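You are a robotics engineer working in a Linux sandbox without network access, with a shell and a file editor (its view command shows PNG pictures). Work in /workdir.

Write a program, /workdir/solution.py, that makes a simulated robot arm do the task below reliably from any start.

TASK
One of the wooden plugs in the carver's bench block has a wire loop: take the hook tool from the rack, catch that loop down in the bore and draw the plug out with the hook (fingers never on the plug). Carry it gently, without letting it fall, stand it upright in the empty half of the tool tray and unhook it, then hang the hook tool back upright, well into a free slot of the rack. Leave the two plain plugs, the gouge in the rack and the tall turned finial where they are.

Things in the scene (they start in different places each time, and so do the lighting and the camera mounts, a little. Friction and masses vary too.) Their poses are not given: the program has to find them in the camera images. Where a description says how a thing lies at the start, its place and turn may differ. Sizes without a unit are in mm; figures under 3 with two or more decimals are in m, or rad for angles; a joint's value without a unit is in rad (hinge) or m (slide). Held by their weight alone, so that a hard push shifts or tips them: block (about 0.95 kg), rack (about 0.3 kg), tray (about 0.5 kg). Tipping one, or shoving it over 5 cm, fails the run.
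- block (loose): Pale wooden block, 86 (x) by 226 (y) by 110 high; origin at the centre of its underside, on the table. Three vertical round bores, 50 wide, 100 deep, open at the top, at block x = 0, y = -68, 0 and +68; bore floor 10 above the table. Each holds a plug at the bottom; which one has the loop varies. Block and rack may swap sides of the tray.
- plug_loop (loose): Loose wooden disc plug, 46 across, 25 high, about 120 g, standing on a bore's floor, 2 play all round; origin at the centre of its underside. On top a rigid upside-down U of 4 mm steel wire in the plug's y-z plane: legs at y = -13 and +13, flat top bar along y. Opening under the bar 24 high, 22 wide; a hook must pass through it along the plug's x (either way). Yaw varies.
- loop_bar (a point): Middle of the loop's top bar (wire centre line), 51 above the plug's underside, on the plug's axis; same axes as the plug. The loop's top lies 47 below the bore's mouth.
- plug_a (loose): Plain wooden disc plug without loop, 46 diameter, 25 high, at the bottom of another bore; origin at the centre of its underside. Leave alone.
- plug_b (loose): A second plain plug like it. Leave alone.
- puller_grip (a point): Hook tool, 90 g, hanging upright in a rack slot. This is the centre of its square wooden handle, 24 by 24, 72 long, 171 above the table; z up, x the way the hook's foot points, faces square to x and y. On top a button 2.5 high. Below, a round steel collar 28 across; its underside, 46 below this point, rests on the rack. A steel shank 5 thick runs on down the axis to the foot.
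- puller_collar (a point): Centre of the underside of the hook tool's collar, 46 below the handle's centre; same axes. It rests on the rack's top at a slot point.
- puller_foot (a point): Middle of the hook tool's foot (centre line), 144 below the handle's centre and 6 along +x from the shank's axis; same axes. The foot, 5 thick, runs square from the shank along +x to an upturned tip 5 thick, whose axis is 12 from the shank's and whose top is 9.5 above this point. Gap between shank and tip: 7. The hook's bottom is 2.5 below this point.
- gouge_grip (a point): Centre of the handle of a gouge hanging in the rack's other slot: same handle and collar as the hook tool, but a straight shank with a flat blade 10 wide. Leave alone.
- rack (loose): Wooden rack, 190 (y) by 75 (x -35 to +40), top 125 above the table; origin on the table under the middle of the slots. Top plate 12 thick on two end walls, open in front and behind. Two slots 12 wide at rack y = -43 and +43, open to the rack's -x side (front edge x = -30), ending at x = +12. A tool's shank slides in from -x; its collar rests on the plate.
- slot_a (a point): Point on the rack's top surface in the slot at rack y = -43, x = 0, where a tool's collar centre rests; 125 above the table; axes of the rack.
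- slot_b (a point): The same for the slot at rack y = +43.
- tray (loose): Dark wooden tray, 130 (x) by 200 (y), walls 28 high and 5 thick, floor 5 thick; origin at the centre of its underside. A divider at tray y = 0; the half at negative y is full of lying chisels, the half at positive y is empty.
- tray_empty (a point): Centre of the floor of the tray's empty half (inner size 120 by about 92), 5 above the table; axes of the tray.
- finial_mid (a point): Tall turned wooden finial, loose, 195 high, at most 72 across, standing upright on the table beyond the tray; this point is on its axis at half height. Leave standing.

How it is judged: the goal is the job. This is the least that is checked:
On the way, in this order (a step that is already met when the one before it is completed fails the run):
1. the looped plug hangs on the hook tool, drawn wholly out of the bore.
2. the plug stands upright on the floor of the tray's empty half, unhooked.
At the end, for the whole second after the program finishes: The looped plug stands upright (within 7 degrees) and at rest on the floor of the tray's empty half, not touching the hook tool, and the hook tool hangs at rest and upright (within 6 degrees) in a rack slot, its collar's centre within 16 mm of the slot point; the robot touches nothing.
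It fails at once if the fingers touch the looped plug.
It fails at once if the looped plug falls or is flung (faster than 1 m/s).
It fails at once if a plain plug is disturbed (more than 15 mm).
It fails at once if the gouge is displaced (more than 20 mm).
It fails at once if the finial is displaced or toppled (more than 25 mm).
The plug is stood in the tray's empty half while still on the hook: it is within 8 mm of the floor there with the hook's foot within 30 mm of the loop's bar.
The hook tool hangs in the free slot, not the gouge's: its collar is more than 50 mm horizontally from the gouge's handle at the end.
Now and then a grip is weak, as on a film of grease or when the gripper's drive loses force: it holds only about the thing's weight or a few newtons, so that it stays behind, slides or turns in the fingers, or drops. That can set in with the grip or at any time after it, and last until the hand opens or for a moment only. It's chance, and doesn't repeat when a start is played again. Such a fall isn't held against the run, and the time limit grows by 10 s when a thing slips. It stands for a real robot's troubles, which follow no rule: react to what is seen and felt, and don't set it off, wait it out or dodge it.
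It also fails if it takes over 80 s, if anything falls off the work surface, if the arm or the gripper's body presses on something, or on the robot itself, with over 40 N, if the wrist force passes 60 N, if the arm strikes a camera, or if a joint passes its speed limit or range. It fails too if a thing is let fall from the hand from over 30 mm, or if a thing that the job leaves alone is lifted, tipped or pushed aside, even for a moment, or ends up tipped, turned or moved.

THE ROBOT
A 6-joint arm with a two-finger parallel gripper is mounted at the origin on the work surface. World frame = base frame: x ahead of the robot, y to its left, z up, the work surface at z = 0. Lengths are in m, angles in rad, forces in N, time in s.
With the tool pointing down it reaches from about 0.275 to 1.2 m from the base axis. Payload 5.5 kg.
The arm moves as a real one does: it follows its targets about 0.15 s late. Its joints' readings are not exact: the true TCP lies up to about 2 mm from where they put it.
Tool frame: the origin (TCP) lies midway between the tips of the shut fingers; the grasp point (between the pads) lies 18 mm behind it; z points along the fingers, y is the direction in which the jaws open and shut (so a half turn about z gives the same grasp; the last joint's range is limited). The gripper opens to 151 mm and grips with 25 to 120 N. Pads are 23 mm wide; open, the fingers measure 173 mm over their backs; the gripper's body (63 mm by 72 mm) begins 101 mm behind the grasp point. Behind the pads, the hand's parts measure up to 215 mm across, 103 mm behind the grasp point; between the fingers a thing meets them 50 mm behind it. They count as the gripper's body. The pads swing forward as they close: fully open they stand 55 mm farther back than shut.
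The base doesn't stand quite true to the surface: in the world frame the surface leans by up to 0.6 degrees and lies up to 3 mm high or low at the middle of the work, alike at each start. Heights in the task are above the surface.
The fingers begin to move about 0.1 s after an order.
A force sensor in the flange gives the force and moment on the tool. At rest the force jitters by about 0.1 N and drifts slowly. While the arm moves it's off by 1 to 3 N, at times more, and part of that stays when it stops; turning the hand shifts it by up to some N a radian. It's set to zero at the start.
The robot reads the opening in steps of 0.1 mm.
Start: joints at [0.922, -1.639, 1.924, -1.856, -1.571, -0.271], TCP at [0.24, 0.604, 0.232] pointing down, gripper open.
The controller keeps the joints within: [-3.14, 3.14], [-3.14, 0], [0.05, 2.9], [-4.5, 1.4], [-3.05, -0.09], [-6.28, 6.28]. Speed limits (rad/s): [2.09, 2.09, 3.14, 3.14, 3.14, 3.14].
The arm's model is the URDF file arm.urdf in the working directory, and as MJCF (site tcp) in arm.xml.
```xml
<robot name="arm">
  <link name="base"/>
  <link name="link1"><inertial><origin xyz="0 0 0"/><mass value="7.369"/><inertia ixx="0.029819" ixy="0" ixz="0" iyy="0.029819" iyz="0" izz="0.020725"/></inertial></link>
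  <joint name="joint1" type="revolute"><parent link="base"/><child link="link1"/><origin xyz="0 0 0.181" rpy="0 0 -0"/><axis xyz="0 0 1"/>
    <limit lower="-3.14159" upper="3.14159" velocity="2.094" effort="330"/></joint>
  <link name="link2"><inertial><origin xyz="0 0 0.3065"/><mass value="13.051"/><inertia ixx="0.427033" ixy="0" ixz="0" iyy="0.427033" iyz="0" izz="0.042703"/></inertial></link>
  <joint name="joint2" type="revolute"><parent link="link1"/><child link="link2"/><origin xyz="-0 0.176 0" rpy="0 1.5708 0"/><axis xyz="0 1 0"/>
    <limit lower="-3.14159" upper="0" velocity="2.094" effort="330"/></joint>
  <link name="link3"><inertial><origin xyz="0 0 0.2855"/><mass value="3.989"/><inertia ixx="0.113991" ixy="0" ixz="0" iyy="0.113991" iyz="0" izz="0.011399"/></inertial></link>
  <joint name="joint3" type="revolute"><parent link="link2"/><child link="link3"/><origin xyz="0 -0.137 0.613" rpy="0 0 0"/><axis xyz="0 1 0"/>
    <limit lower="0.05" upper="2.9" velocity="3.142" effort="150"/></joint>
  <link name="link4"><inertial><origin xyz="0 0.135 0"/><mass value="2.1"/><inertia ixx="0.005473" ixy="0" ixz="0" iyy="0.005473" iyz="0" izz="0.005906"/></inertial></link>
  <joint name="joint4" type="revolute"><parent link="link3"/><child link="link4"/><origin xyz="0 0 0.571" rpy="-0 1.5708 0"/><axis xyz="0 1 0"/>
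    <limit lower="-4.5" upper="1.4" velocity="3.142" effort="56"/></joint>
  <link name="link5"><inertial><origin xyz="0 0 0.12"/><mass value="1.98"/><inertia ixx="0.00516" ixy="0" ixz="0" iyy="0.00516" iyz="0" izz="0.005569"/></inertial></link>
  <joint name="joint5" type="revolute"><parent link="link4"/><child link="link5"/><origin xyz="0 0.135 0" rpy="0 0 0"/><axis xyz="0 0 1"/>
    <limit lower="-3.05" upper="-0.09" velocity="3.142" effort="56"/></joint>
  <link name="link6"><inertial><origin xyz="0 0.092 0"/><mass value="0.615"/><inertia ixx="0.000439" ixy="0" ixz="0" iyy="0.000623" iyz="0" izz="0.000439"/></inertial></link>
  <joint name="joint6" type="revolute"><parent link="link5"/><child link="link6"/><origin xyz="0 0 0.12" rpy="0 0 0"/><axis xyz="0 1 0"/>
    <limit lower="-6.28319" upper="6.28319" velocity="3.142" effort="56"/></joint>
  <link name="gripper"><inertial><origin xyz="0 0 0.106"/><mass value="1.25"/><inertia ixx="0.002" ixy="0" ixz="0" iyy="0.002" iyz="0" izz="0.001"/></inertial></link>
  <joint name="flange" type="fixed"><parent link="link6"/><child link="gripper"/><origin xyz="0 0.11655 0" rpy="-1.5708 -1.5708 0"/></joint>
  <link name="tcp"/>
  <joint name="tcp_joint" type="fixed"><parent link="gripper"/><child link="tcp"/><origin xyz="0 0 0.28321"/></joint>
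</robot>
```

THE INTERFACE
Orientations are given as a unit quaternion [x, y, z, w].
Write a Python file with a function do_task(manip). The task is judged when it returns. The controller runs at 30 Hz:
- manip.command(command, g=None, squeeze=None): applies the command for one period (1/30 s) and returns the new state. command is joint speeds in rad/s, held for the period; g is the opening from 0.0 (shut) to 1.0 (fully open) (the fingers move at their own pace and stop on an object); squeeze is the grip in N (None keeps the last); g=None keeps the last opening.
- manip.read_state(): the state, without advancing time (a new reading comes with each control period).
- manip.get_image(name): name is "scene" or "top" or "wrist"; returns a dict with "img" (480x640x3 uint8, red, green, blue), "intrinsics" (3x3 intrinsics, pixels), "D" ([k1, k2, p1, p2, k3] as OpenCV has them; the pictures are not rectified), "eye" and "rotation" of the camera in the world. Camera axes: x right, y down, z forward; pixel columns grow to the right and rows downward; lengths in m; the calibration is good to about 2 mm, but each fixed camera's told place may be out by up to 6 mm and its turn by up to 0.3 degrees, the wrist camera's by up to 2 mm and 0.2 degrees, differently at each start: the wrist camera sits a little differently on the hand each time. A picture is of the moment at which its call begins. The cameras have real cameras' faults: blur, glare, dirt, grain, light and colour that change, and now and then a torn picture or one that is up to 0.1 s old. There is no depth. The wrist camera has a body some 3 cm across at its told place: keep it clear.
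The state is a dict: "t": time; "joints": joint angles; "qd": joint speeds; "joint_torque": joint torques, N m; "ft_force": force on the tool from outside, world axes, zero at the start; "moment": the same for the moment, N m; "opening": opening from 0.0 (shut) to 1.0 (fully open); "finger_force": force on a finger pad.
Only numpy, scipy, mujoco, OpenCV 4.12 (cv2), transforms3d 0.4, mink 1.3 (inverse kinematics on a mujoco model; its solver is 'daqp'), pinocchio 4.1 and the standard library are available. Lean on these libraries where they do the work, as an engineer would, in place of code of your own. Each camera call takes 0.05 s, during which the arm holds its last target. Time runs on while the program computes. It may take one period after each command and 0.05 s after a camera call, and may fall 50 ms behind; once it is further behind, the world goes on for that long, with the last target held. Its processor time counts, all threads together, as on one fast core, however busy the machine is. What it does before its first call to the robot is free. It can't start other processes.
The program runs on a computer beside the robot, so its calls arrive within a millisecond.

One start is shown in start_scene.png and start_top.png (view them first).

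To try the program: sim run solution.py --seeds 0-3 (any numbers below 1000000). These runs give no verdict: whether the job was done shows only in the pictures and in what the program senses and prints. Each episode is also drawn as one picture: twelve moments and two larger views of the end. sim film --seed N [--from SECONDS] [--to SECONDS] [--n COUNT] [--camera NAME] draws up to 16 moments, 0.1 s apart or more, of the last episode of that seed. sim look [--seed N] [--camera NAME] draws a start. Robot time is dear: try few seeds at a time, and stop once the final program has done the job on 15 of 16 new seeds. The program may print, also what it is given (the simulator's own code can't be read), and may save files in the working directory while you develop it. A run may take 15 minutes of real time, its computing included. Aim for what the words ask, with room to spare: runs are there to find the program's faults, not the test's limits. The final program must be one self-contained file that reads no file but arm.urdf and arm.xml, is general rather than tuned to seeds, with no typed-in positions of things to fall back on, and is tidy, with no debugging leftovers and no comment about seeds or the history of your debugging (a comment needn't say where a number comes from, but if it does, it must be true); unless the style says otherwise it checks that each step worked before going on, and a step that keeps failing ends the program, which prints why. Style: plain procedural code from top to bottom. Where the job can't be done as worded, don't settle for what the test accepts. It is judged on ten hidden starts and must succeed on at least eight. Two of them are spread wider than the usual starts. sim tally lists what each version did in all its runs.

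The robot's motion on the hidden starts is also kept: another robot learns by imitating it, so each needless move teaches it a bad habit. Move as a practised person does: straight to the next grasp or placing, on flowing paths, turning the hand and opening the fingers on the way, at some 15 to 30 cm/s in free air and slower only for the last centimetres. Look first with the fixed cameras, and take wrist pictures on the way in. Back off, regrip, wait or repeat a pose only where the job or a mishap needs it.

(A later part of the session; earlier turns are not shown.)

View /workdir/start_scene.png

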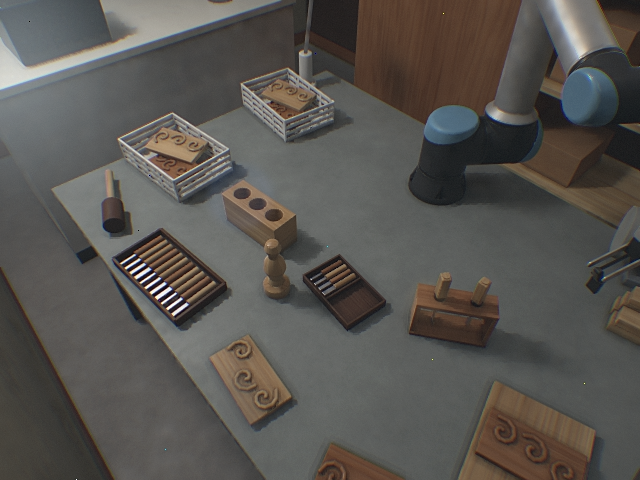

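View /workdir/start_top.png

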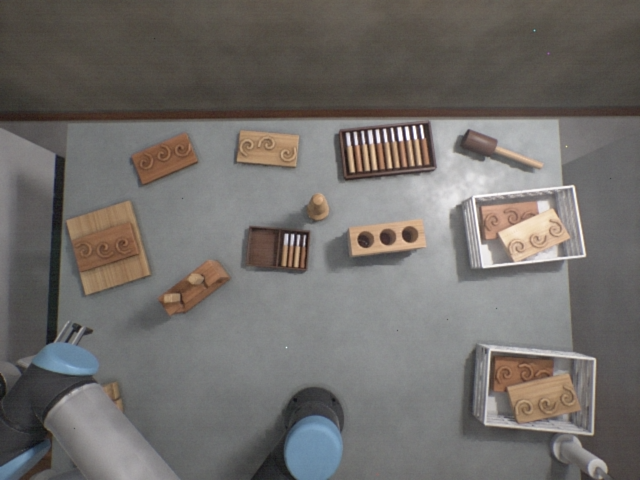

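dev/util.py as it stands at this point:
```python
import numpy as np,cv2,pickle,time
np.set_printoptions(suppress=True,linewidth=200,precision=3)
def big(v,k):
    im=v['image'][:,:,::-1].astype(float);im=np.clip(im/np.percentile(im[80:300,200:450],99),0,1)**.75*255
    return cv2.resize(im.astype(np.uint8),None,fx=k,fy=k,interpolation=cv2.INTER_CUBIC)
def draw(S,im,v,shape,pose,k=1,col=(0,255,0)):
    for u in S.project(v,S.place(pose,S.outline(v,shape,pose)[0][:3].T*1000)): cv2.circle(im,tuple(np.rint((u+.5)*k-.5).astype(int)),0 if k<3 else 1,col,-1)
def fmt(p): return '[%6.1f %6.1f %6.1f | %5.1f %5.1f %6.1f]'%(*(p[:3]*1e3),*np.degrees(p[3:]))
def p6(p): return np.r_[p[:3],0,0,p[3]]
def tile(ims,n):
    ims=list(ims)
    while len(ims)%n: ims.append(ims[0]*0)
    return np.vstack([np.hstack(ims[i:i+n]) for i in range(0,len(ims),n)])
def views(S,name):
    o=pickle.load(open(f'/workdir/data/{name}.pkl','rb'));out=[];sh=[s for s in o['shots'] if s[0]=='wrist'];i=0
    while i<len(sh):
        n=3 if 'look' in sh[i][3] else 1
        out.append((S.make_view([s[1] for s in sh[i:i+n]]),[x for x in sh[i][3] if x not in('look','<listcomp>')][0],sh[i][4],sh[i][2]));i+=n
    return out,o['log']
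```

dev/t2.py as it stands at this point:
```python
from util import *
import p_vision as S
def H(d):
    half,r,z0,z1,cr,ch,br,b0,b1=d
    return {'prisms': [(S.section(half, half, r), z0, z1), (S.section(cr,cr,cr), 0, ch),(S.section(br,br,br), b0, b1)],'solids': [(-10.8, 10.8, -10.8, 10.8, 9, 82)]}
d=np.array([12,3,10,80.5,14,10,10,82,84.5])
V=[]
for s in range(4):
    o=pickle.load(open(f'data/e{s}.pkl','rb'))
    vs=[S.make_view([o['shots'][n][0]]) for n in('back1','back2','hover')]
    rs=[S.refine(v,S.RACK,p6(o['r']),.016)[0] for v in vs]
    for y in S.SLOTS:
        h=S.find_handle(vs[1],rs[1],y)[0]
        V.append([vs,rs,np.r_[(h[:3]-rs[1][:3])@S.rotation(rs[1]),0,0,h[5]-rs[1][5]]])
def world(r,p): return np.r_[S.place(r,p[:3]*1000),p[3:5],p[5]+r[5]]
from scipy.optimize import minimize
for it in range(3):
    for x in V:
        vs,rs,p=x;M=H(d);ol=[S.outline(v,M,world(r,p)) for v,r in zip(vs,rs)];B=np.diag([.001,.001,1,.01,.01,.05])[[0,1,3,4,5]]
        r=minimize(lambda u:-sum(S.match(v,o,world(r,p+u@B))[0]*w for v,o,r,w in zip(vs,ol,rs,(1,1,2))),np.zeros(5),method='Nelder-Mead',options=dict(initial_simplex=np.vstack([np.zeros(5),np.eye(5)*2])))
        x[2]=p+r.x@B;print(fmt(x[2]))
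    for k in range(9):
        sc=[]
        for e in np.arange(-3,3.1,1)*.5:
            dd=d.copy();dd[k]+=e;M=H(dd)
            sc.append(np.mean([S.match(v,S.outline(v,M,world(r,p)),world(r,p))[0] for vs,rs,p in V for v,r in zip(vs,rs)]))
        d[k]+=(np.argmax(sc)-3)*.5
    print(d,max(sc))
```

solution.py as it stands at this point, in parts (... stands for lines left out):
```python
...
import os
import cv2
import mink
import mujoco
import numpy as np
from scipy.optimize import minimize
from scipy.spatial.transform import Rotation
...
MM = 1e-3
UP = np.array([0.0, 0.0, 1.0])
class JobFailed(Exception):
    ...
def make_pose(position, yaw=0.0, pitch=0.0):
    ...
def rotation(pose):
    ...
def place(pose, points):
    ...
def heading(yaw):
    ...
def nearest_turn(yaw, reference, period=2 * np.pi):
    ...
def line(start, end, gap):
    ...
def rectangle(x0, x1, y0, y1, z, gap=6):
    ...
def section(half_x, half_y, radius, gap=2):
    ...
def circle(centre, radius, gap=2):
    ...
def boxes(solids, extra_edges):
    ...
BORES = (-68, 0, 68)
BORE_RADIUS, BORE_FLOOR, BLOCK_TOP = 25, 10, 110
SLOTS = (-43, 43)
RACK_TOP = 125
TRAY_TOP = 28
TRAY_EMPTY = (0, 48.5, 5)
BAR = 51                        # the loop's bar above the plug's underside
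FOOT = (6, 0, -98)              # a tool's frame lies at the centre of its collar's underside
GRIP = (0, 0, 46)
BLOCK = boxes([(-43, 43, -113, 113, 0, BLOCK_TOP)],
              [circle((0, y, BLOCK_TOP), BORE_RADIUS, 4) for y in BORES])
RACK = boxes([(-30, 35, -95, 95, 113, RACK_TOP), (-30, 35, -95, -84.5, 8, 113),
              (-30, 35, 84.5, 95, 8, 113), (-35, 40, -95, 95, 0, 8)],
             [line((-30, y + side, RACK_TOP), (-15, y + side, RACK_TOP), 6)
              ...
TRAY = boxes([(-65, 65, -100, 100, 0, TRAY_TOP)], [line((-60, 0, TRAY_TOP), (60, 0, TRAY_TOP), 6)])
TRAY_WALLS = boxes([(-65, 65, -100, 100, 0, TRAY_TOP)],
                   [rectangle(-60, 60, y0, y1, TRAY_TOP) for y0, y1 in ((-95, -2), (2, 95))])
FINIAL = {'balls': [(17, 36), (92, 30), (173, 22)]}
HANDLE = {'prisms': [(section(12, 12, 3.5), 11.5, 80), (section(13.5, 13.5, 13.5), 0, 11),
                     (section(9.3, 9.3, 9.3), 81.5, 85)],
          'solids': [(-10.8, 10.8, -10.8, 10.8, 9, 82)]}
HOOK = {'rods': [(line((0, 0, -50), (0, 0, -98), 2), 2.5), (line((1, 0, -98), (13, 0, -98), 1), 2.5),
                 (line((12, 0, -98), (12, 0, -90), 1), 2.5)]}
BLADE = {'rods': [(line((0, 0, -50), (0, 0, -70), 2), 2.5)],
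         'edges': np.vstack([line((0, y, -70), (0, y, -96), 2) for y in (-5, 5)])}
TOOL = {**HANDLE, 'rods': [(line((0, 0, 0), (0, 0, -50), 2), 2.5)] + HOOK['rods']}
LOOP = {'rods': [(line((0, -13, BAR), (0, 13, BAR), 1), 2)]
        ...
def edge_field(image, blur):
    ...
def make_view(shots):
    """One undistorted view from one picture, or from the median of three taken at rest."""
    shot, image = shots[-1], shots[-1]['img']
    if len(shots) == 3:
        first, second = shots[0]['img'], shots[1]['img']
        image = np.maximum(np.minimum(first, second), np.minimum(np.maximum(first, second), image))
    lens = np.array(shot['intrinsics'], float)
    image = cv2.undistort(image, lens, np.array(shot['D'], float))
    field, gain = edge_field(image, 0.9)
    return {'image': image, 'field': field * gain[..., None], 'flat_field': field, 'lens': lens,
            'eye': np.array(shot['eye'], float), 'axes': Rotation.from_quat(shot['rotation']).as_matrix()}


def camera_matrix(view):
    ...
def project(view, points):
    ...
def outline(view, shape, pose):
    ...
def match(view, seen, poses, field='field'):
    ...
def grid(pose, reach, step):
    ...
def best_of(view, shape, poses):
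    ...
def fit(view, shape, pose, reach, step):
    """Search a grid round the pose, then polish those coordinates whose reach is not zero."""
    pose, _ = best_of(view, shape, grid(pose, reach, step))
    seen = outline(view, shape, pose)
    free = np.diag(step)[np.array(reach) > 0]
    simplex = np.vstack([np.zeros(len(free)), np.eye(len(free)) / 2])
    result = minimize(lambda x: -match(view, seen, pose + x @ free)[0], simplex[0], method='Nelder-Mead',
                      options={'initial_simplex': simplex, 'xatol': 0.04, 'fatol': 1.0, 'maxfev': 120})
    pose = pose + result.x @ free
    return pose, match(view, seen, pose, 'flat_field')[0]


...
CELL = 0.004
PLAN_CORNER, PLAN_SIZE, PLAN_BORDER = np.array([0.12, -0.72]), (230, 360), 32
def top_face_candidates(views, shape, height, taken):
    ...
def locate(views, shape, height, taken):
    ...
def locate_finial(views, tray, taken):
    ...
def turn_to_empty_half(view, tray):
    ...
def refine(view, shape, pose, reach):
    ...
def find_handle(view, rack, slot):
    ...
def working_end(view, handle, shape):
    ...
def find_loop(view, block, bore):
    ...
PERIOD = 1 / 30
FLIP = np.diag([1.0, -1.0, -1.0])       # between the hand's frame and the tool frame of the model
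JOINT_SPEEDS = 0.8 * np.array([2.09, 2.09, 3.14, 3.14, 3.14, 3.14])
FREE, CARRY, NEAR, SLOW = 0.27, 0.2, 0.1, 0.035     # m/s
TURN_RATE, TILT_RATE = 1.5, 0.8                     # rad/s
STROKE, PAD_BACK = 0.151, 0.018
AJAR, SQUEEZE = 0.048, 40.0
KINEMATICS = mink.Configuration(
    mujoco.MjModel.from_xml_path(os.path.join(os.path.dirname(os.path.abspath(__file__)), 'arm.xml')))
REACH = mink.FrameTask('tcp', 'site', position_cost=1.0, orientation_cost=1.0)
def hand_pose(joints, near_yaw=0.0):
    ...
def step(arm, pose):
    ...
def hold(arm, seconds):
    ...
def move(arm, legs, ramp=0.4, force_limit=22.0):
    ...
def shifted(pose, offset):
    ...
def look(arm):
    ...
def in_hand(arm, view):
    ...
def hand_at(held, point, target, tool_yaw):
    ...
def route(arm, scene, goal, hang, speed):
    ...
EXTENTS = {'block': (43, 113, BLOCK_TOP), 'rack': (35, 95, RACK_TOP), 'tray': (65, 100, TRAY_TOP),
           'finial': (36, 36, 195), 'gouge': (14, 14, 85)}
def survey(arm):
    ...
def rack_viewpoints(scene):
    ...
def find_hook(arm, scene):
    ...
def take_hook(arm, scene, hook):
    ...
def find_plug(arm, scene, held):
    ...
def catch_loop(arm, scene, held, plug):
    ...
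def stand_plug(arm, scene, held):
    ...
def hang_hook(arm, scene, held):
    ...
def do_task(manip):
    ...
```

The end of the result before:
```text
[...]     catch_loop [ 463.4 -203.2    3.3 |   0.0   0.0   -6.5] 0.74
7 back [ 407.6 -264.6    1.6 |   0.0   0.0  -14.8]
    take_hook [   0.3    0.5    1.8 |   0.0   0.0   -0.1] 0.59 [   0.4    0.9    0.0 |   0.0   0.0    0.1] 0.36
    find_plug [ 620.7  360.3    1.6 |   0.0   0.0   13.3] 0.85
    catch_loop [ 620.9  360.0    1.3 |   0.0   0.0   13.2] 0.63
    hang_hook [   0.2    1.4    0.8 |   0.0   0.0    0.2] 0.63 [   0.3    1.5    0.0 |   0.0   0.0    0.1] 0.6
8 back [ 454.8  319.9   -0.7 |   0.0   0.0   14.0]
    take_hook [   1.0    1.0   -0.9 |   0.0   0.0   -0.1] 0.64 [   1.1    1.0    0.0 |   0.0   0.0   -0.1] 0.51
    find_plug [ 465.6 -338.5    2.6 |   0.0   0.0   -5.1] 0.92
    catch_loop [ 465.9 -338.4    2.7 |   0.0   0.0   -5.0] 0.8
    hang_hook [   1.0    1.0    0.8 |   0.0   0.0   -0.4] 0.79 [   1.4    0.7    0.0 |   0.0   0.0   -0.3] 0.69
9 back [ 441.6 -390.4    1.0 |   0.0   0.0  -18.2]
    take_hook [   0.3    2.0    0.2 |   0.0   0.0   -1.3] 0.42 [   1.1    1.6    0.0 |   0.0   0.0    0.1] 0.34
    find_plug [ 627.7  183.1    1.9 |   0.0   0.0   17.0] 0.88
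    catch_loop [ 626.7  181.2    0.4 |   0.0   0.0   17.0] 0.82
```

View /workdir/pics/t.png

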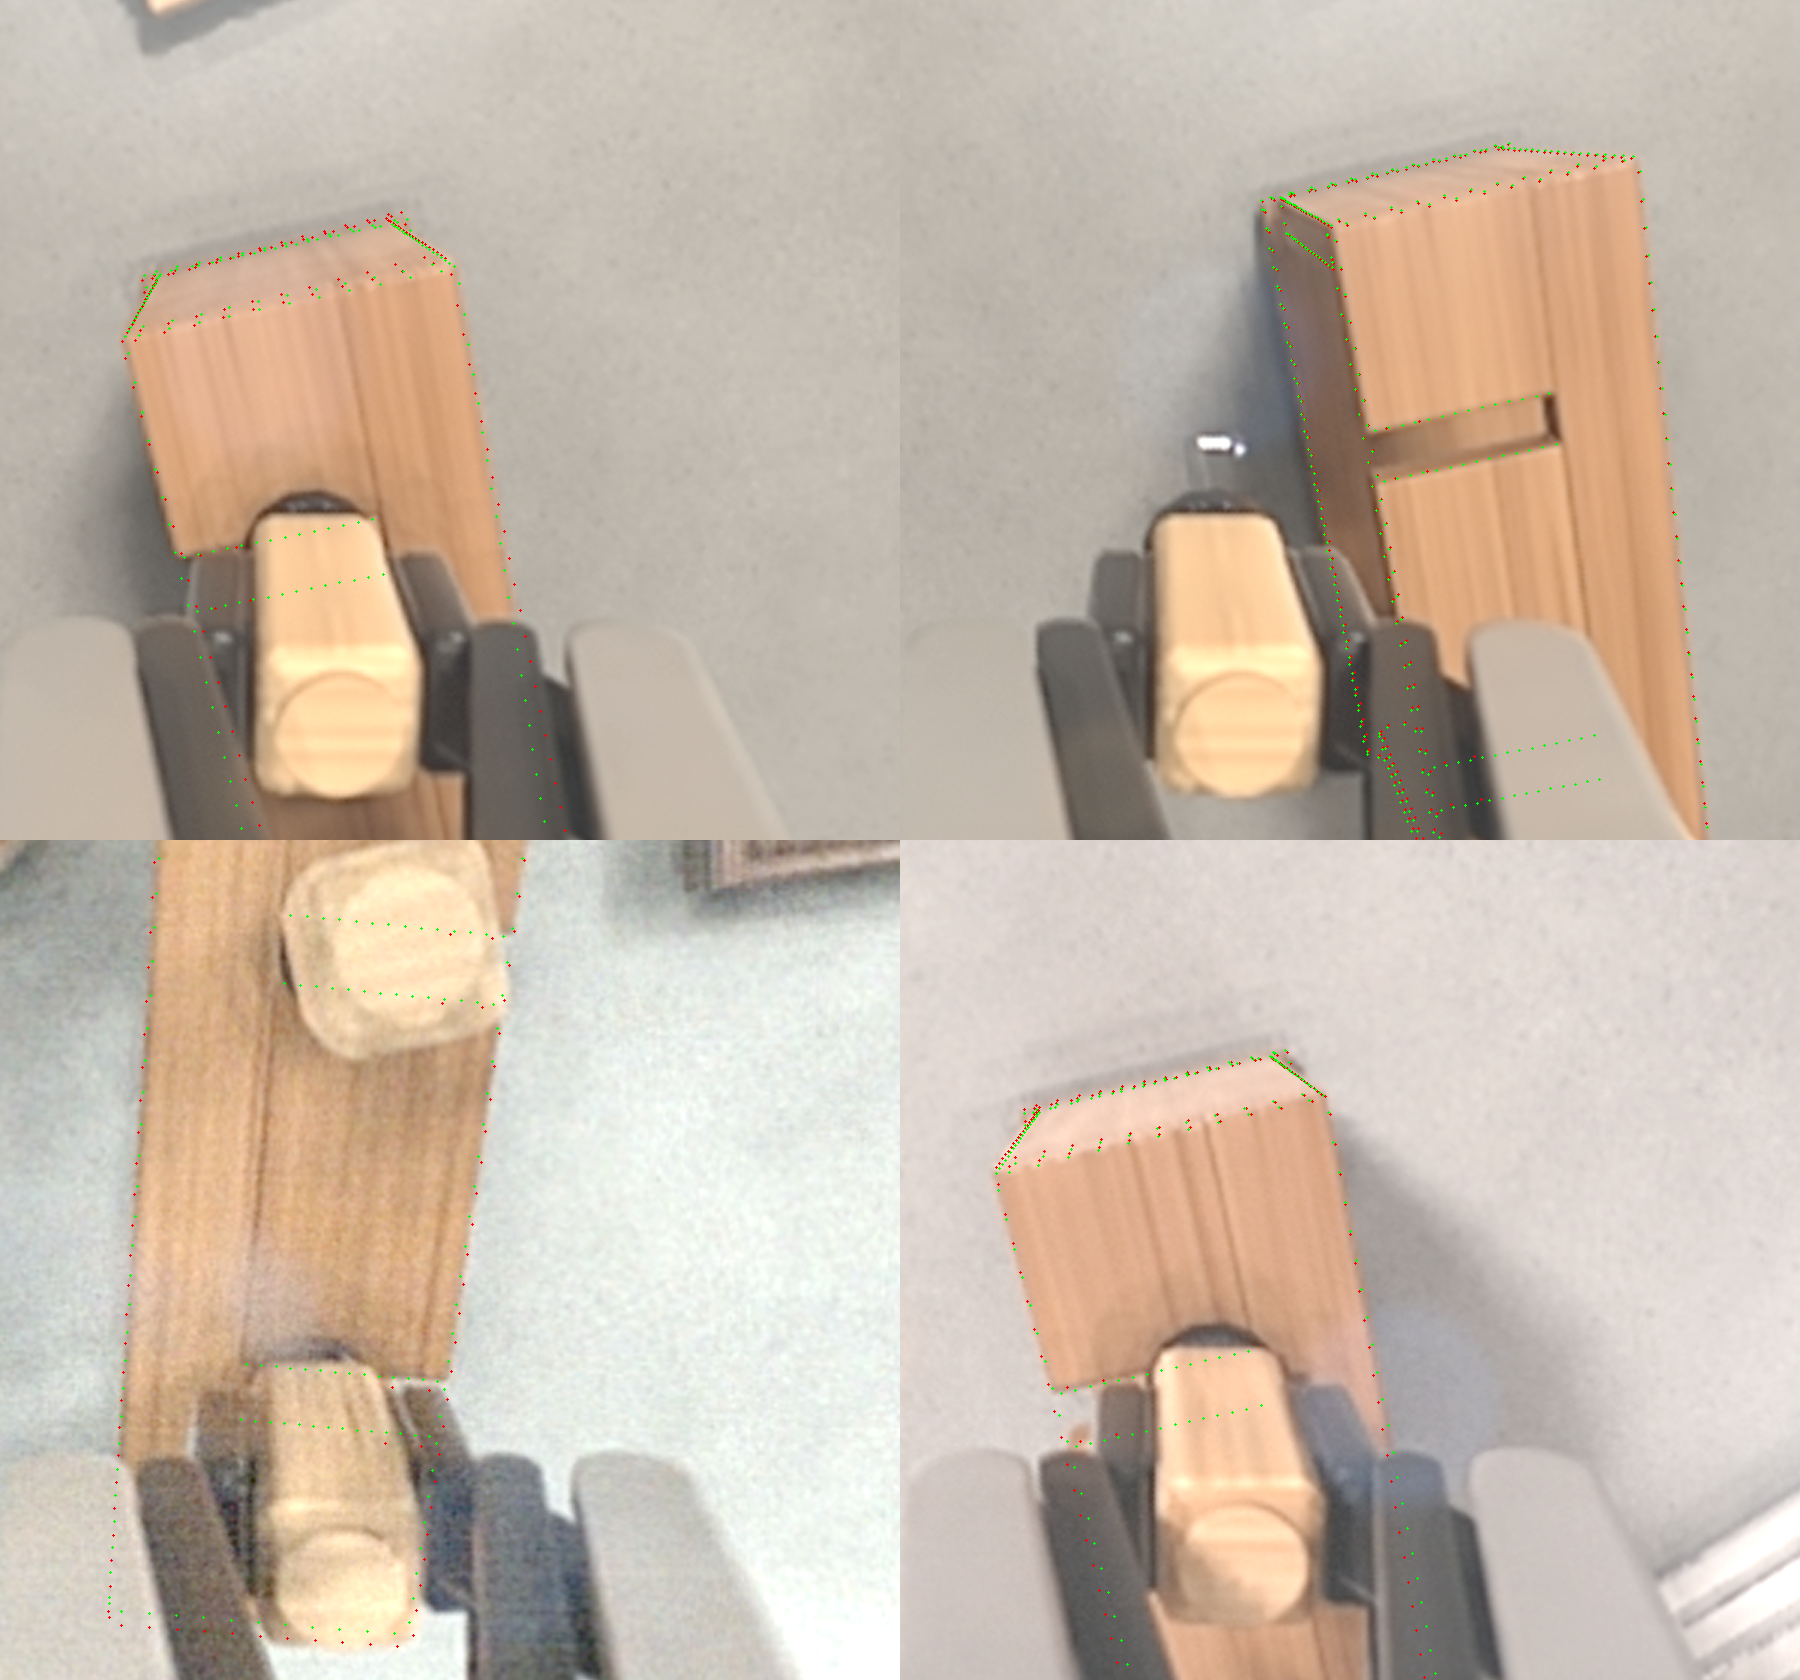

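```bash
cd /workdir; cat > dev/t5.py <<'E'
from util import *
import sys;sys.path.insert(0,'/workdir');import solution as S
from solution import line,make_pose,grid,match,outline,best_of
truth=[-43,43,43,-43,43,-43,43,-43,-43,43]
UPPER={'rods':[(line((0,0,-50),(0,0,-68),1),2.5)]}
THIN={'rods':[(line((0,0,-72),(0,0,-95),1),2.5)]}
WIDE={'edges':np.vstack([line((0,y,-72),(0,y,-95),1) for y in(-5.2,5.2)])}
FOOT={'rods':[(line((4,0,-98),(13,0,-98),1),2.5),(line((12,0,-98),(12,0,-92),1),2.5)]}
data=[]
for s in range(10):
    V,log=views(S,f'a{s}');data.append((f'a{s}',V[0][0],V[0][2]['scene']['rack'],truth[s]))
for s in range(4):
    o=pickle.load(open(f'data/e{s}.pkl','rb'));data.append((f'e{s}',S.make_view([o['shots']['back2'][0]]),p6(o['r']),truth[s]))
for name,v,r,tr in data:
    r=S.refine(v,S.RACK,r,.016)[0];out=[]
    for y in (tr,-tr):
        h,sh=S.find_handle(v,r,y);sight=np.arctan2(*(v['eye']-h[:3])[1::-1]);across=S.heading(sight+np.pi/2)
        h[5]=S.nearest_turn(h[5],sight,np.pi/2)
        sl=lambda p,a,n:p+np.outer(np.linspace(-a,a,n),np.r_[across,0,0,0])
        p,up=best_of(v,UPPER,sl(h,.003,25))
        sc=lambda M,p,f:match(v,outline(v,M,p),sl(p,.0005,5),f).max()
        ft=[match(v,outline(v,FOOT,p+[0,0,0,0,0,k*np.pi/2]),sl(p+[0,0,0,0,0,k*np.pi/2],.0005,3)[:,None].repeat(7,1).reshape(-1,6)+np.tile(np.outer(np.linspace(-.003,.003,7),np.r_[S.heading(sight),0,0,0]),(3,1)),'flat_field').max() for k in range(4)]
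        out.append('yaw %4.0f/%4.0f off %4.1f up %.2f thin %.2f wide %.2f (%.2f %.2f) foot %s'%(np.degrees(h[5]-r[5]),np.degrees(h[5]-sight),(p-h)[:3]@across*1e3,sc(UPPER,p,'flat_field'),sc(THIN,p,'flat_field'),sc(WIDE,p,'flat_field'),sc(THIN,p,'field'),sc(WIDE,p,'field'),np.round(ft,2)))
    print(name,'H',out[0]);print('   G',out[1])
print('in hand')
F2={'rods':[(line((3.5,0,-98),(13,0,-98),.5),2.5),(line((12,0,-98),(12,0,-90),1),2.5)]}
for s in range(10):
    V,log=views(S,f'a{s}')
    for i,(v,fn,loc,k) in enumerate(V):
        if i in(3,4,8):
            h=S.in_hand(loc['arm'],v);p,sc=S.fit(h,S.HANDLE,make_pose([0,0,-.028]),(.006,.004,0,0,0,0),(.001,.001,1,1,1,1))
            r=[S.fit(h,F2,p+[0,0,0,0,0,k*np.pi/2],(.002,.001,0,0,0,0),(.0005,.0005,1,1,1,1)) for k in range(4)]
            b=int(np.argmax([x[1] for x in r]))
            print(s,fn.ljust(10),p[:2]*1e3,round(sc,2),np.round([x[1] for x in r],2),(r[b][0]-p)[:2]*1e3)
for s in(4,5,6,9):
    V,log=views(S,f'a{s}');b=V[4][2]['scene']['block'];b2=S.refine(V[4][0],S.BLOCK,b,.004)[0]
    print(s,'top',b[2]*1e3+110,b2[2]*1e3+110,[(round(S.hand_pose(l[2]['joints'])[2]*1e3-128.5,1),round(l[2]['ft_force'][2])) for l in log[-6:]])
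E
python3 dev/t5.py
```

```text
a0 H yaw  -26/ -37 off  0.2 up 0.98 thin 0.86 wide 0.22 (2.20 0.41) foot [ 0.36 -0.05 -0.14 -0.03]
   G yaw    8/  14 off  0.3 up 0.98 thin 0.03 wide 0.87 (0.03 2.41) foot [-0.07 -0.02  0.25  0.12]
a1 H yaw   14/  18 off  0.7 up 0.97 thin 0.85 wide -0.13 (1.87 -0.22) foot [0.51 0.11 0.09 0.27]
   G yaw   27/  15 off  0.7 up 0.86 thin 0.23 wide 0.88 (0.31 1.91) foot [-0.02  0.07  0.29  0.02]
a2 H yaw  -12/  -8 off -0.3 up 0.98 thin 0.65 wide -0.30 (1.25 -0.54) foot [ 0.78 -0.03  0.61 -0.11]
   G yaw  -12/ -24 off  0.0 up 0.88 thin 0.01 wide 0.53 (0.03 0.84) foot [-0.22  0.15  0.1   0.03]
a3 H yaw   55/  45 off  0.2 up 0.89 thin 0.64 wide 0.17 (1.05 0.24) foot [-0.06 -0.11  0.04  0.25]
   G yaw   30/  36 off -0.3 up 0.92 thin -0.03 wide 0.28 (-0.08 0.41) foot [ 0.03  0.15  0.22 -0.01]
a4 H yaw   12/  18 off  0.2 up 0.95 thin 0.67 wide -0.08 (1.15 -0.17) foot [ 0.23 -0.09  0.28 -0.07]
   G yaw    2/  -9 off  0.8 up 0.96 thin 0.14 wide 0.82 (0.08 2.60) foot [-0.02  0.08  0.37  0.16]
a5 H yaw    2/  -9 off  0.0 up 0.96 thin 0.82 wide -0.21 (1.73 -0.30) foot [0.21 0.07 0.47 0.07]
   G yaw   15/  21 off -0.2 up 0.89 thin 0.14 wide 0.78 (0.17 1.70) foot [-0.03 -0.06  0.11  0.05]
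a6 H yaw    5/  12 off  0.0 up 0.95 thin 0.61 wide -0.15 (1.08 -0.23) foot [ 0.13  0.01  0.01 -0.01]
   G yaw   18/   8 off  0.3 up 0.63 thin -0.07 wide 0.32 (-0.10 0.41) foot [ 0.07  0.03  0.09 -0.  ]
a7 H yaw  -18/ -29 off  0.3 up 0.73 thin 0.76 wide 0.04 (1.46 0.01) foot [ 0.26 -0.02  0.09 -0.  ]
   G yaw  -32/ -26 off -0.2 up 0.72 thin 0.09 wide 0.38 (0.09 0.56) foot [-0.07  0.28  0.17  0.14]
a8 H yaw   28/  18 off  0.3 up 0.98 thin 0.90 wide 0.04 (2.26 -0.02) foot [ 0.45 -0.18  0.35 -0.16]
   G yaw  -28/ -22 off -0.3 up 0.97 thin 0.20 wide 0.91 (0.31 2.40) foot [ 0.01 -0.06  0.21  0.09]
a9 H yaw  -13/ -10 off -0.2 up 0.97 thin 0.92 wide -0.05 (2.14 -0.13) foot [ 0.48  0.04  0.67 -0.1 ]
   G yaw   15/   2 off  1.0 up 0.79 thin 0.03 wide 0.74 (0.03 1.30) foot [-0.01  0.06  0.17  0.02]
e0 H yaw  -22/ -33 off  0.2 up 0.98 thin 0.79 wide 0.03 (1.82 0.02) foot [ 0.35  0.    0.06 -0.09]
   G yaw    8/  14 off  0.0 up 0.97 thin 0.21 wide 0.86 (0.27 2.22) foot [-0.09 -0.    0.34  0.07]
e1 H yaw   16/  20 off  0.5 up 0.96 thin 0.72 wide -0.14 (1.36 -0.18) foot [0.57 0.09 0.05 0.21]
   G yaw   31/  19 off  0.8 up 0.88 thin 0.03 wide 0.83 (0.04 1.62) foot [-0.02  0.01  0.31  0.03]
e2 H yaw  -12/  -7 off -0.3 up 0.96 thin 0.55 wide -0.10 (1.00 -0.24) foot [ 0.64 -0.05  0.69 -0.1 ]
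   G yaw  -11/ -23 off  0.0 up 0.77 thin 0.02 wide 0.56 (0.03 0.89) foot [-0.38  0.2   0.15  0.11]
e3 H yaw  -36/ -44 off  0.2 up 0.87 thin 0.62 wide 0.29 (1.10 0.46) foot [ 0.2  -0.06 -0.12 -0.03]
   G yaw   30/  38 off -0.2 up 0.75 thin 0.13 wide 0.39 (0.17 0.57) foot [0.09 0.2  0.25 0.01]
in hand
0 find_plug  [ 1.482 -0.807] 0.69 [0.   0.02 0.78 0.7 ] [ 2.12  -1.174]
0 catch_loop [ 1.487 -0.839] 0.66 [0.39 0.77 0.57 0.75] [ -1.005 -14.355]
0 hang_hook  [ 1.483 -0.671] 0.72 [0.1  0.04 0.73 0.71] [ 0.937 -1.412]
1 find_plug  [0.628 0.734] 0.71 [0.01 0.7  0.91 0.01] [ 1.969 -1.484]
1 catch_loop [0.571 0.706] 0.63 [0.8  0.75 0.66 0.39] [ 0.037 -1.339]
1 hang_hook  [0.526 0.714] 0.74 [ 0.11  0.7   0.48 -0.  ] [-0.25 -0.5 ]
2 find_plug  [ 0.197 -1.099] 0.6 [0.18 0.24 0.74 0.6 ] [ 1.598 -0.258]
2 catch_loop [ 0.714 -0.671] 0.63 [0.62 0.23 0.61 0.76] [-1.165 -0.061]
2 hang_hook  [ 0.654 -1.117] 0.73 [ 0.31 -0.03  0.41  0.71] [-0.228  2.644]
3 find_plug  [ 2.632 -0.787] 0.68 [ 0.69 -0.05  0.49  0.76] [-0.525  1.217]
3 catch_loop [ 2.755 -0.384] 0.74 [0.58 0.46 0.56 0.75] [-0.647  1.527]
3 hang_hook  [ 2.701 -0.592] 0.7 [0.11 0.02 0.32 0.62] [-1.494  1.652]
4 find_plug  [ 0.915 -0.752] 0.71 [0.59 0.46 0.82 0.05] [ 1.169 -0.748]
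4 catch_loop [ 0.849 -0.881] 0.64 [0.65 0.7  0.69 0.35] [-0.359 -0.149]
5 find_plug  [-0.984 -1.261] 0.69 [ 0.37  0.72  0.86 -0.14] [ 3.864 -0.231]
5 catch_loop [-1.051 -1.086] 0.66 [0.2  0.64 0.3  0.63] [0.586 0.517]
6 find_plug  [-1.017 -1.249] 0.52 [0.61 0.58 0.77 0.38] [ 0.734 -0.841]
6 catch_loop [-0.96  -1.212] 0.61 [0.4  0.45 0.48 0.24] [ 0.744 -0.897]
7 find_plug  [ 1.449 -0.133] 0.7 [ 0.02 -0.01  0.67  0.48] [ 1.185 -1.314]
7 catch_loop [1.387 0.002] 0.62 [ 0.59 -0.29  0.65  0.72] [-0.935  2.141]
7 hang_hook  [ 1.444 -0.189] 0.71 [0.14 0.05 0.16 0.61] [-1.057  0.013]
8 find_plug  [-0.119 -0.072] 0.73 [-0.01  0.66  0.82  0.02] [ 1.295 -1.298]
8 catch_loop [-0.305 -0.238] 0.65 [ 0.83  0.73  0.54 -0.26] [ 1.524 -0.992]
8 hang_hook  [-0.294 -0.162] 0.73 [0.07 0.67 0.82 0.1 ] [ 1.234 -1.219]
9 find_plug  [ 2.305 -1.175] 0.66 [0.02 0.14 0.63 0.81] [-1.    -0.375]
9 catch_loop [ 2.307 -1.294] 0.64 [0.72 0.55 0.76 0.66] [ 2.786 -0.108]
4 top 111.17715666068393 108.96233627960635 [(np.float64(116.1), 0), (np.float64(114.0), -1), (np.float64(111.9), -1), (np.float64(109.7), -1), (np.float64(107.7), 41), (np.float64(107.2), 55)]
5 top 112.32267358666435 112.65806907395694 [(np.float64(115.1), 0), (np.float64(112.9), 1), (np.float64(110.7), 0), (np.float64(108.4), 0), (np.float64(106.3), 39), (np.float64(105.7), 53)]
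6 top 112.46894497341921 113.37974193843803 [(np.float64(119.2), -1), (np.float64(117.1), -1), (np.float64(115.0), -1), (np.float64(112.8), -1), (np.float64(110.6), 23), (np.float64(109.6), 49)]
9 top 111.86707005950896 110.46082070305415 [(np.float64(116.9), -1), (np.float64(114.9), -1), (np.float64(112.8), -1), (np.float64(110.6), -1), (np.float64(108.7), 33), (np.float64(108.2), 46)]
```

```bash
cd /workdir; cat > dev/t6.py <<'E'
from util import *
import sys;sys.path.insert(0,'/workdir');import solution as S
from solution import line,make_pose,grid,match,outline,best_of
SIDES=[{'edges':line((4,y,-98),(13,y,-98),.5)} for y in(-2.5,2.5)]
PLUG={**S.LOOP,'edges':S.circle((0,0,25),23,3)}
RIM={'edges':S.circle((0,0,25),23,3)}
for s in range(10):
    V,log=views(S,f'a{s}')
    for i,(v,fn,loc,k) in enumerate(V):
        h=S.in_hand(loc['arm'],v) if i else None
        if i in(3,4,8):
            p,sc=S.fit(h,S.HANDLE,make_pose([0,0,-.028]),(.006,.004,0,0,0,0),(.001,.001,1,1,1,1));r=[]
            for f in('flat_field','field'):
              for k in(1,-1):
                q=p+[0,0,0,0,0,k*np.pi/2];g=grid(q,(.003,0,0,0,0,0),(.0003,1,1,1,1,1))
                r.append(np.minimum(*[match(h,outline(h,M,q),g,f) for M in SIDES]).max())
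            print(s,fn.ljust(10),np.round(r,2))
        if i in(3,4,5,6,7):
            held=V[5][2]['held'] if len(V)>5 else V[4][2]['held']
            pl=make_pose(S.place(held,S.FOOT)-[0,0,.0465],held[5])
            a,sa=best_of(h,RIM,grid(pl,(.006,.005,0,0,0,0),(.0007,.0007,1,1,1,1)));sa=match(h,outline(h,RIM,a),a,'flat_field')[0]
            tr=[best_of(h,S.LOOP,grid(pl+[0,0,0,0,0,t],(.002,.0015,0,0,0,0),(.001,.0005,1,1,1,1))) for t in np.radians(np.arange(-30,31,7.5))];b=max(tr,key=lambda x:x[1])[0]
            print('        ',i,fn,'rim %.2f'%sa,(a-pl)[:2]*1e3,'loop %.2f'%match(h,outline(h,S.LOOP,b),b,'flat_field')[0],(b-pl)[:2]*1e3,np.degrees(b-pl)[5])
E
python3 dev/t6.py
```

```text
0 find_plug  [0.   0.55 0.   1.31]
         3 find_plug rim 0.12 [-4.2  4.9] loop 0.00 [2.  1.5] 7.500000000000004
0 catch_loop [-0.38  0.7  -0.81  2.36]
         4 catch_loop rim 0.28 [ 2.8 -4.9] loop 0.17 [2.  1.5] -29.999999999999993
         5 catch_loop rim 0.57 [-0.7  0. ] loop 0.63 [2. 0.] 0.0
         6 stand_plug rim 0.81 [-1.4 -0.7] loop 0.56 [2. 0.] 0.0
         7 stand_plug rim 0.28 [-4.2  1.4] loop 0.22 [ 2.  -1.5] 29.999999999999993
0 hang_hook  [0.04 0.57 0.04 1.79]
1 find_plug  [ 0.5  -0.03  1.22 -0.05]
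         3 find_plug rim 0.04 [-1.4  2.1] loop 0.12 [2. 1.] -30.000000000000004
1 catch_loop [ 0.66 -0.09  1.66 -0.36]
         4 catch_loop rim 0.19 [-6.3  3.5] loop 0.18 [ 0.  -1.5] -30.000000000000004
         5 catch_loop rim 0.62 [2.1 0.7] loop 0.81 [2.  0.5] 0.0
         6 stand_plug rim 0.80 [-0.7  0. ] loop 0.82 [2.  0.5] 0.0
         7 stand_plug rim 0.21 [ 0.7 -0.7] loop 0.35 [ 2.  -1.5] 14.999999999999996
1 hang_hook  [ 0.54 -0.01  1.51 -0.01]
2 find_plug  [ 0.02  0.56 -0.02  1.49]
         3 find_plug rim 0.22 [-4.9 -4.9] loop 0.17 [-2.   1.5] 29.999999999999993
2 catch_loop [-0.47  0.58 -1.03  1.37]
         4 catch_loop rim 0.38 [ 2.1 -4.9] loop 0.17 [2. 1.] -29.999999999999993
         5 catch_loop rim 0.57 [2.1 2.1] loop 0.61 [2.  1.5] -7.500000000000004
         6 stand_plug rim 0.87 [0.7 1.4] loop 0.59 [2. 1.] -7.500000000000004
         7 stand_plug rim 0.26 [-4.2  4.2] loop 0.27 [2.  1.5] 7.500000000000004
2 hang_hook  [-0.08  0.57 -0.1   1.96]
3 find_plug  [-0.25  0.65 -0.38  2.32]
         3 find_plug rim 0.14 [-3.5  4.2] loop 0.08 [2.  1.5] -29.999999999999993
3 catch_loop [-0.14  0.63 -0.63  1.93]
         4 catch_loop rim 0.20 [ 4.2 -4.9] loop 0.16 [2.  0.5] -29.999999999999993
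         5 catch_loop rim 0.60 [2.1 1.4] loop 0.58 [2. 0.] 0.0
         6 stand_plug rim 0.71 [2.1 0.7] loop 0.54 [2. 0.] 0.0
         7 stand_plug rim 0.28 [-4.2  2.1] loop 0.14 [2.  1.5] 0.0
3 hang_hook  [-0.03  0.49 -0.03  0.77]
4 find_plug  [ 0.32 -0.29  0.69 -0.47]
         3 find_plug rim 0.01 [-3.5 -2.8] loop 0.47 [ 2.  -1.5] -22.5
4 catch_loop [0.64 0.18 1.57 0.27]
         4 catch_loop rim 0.12 [-2.8 -3.5] loop 0.37 [-2.   1.5] 29.999999999999993
5 find_plug  [ 0.74 -0.15  2.43 -0.23]
         3 find_plug rim 0.08 [-5.6 -4.2] loop 0.38 [-1.  -1.5] -22.5
5 catch_loop [0.57 0.52 1.9  0.84]
         4 catch_loop rim 0.30 [ 4.9 -4.9] loop 0.49 [2. 1.] 29.999999999999993
6 find_plug  [ 0.44 -0.12  0.58 -0.21]
         3 find_plug rim 0.03 [0.7 1.4] loop 0.59 [1. 1.] 7.500000000000004
6 catch_loop [0.46 0.06 0.62 0.13]
         4 catch_loop rim 0.16 [-6.3 -4.9] loop 0.44 [2. 0.] 29.999999999999993
7 find_plug  [-0.01  0.33 -0.02  0.57]
         3 find_plug rim 0.12 [-4.9 -2.8] loop 0.26 [ 2.  -0.5] 29.999999999999993
7 catch_loop [-0.63  0.66 -1.34  1.57]
         4 catch_loop rim 0.19 [-4.2  2.8] loop 0.18 [2. 1.] -29.999999999999993
         5 catch_loop rim 0.59 [2.1 0.7] loop 0.73 [ 2.  -0.5] 0.0
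         6 stand_plug rim 0.74 [-0.7  0. ] loop 0.75 [ 2.  -0.5] 0.0
         7 stand_plug rim 0.35 [-4.2 -1.4] loop 0.25 [2.  1.5] -14.999999999999996
7 hang_hook  [0.03 0.55 0.03 1.02]
8 find_plug  [ 0.63 -0.07  1.37 -0.08]
         3 find_plug rim 0.01 [0.7 2.1] loop 0.12 [ 2. -1.] -29.999999999999993
8 catch_loop [ 0.56 -0.43  1.63 -0.79]
         4 catch_loop rim 0.35 [0.7 2.8] loop 0.19 [2. 0.] -29.999999999999993
         5 catch_loop rim 0.67 [2.8 0. ] loop 0.62 [2. 0.] 0.0
         6 stand_plug rim 0.83 [0.7 0. ] loop 0.71 [2. 0.] 0.0
         7 stand_plug rim 0.30 [ 6.3 -3.5] loop 0.17 [ 2.  -1.5] 0.0
8 hang_hook  [0.51 0.04 0.94 0.04]
9 find_plug  [0.1  0.81 0.16 1.92]
         3 find_plug rim 0.13 [ 6.3 -4.9] loop 0.34 [2. 1.] 29.999999999999993
9 catch_loop [0.   0.62 0.01 1.34]
         4 catch_loop rim 0.32 [1.4 4.9] loop 0.36 [ 1.  -1.5] -29.999999999999993
```

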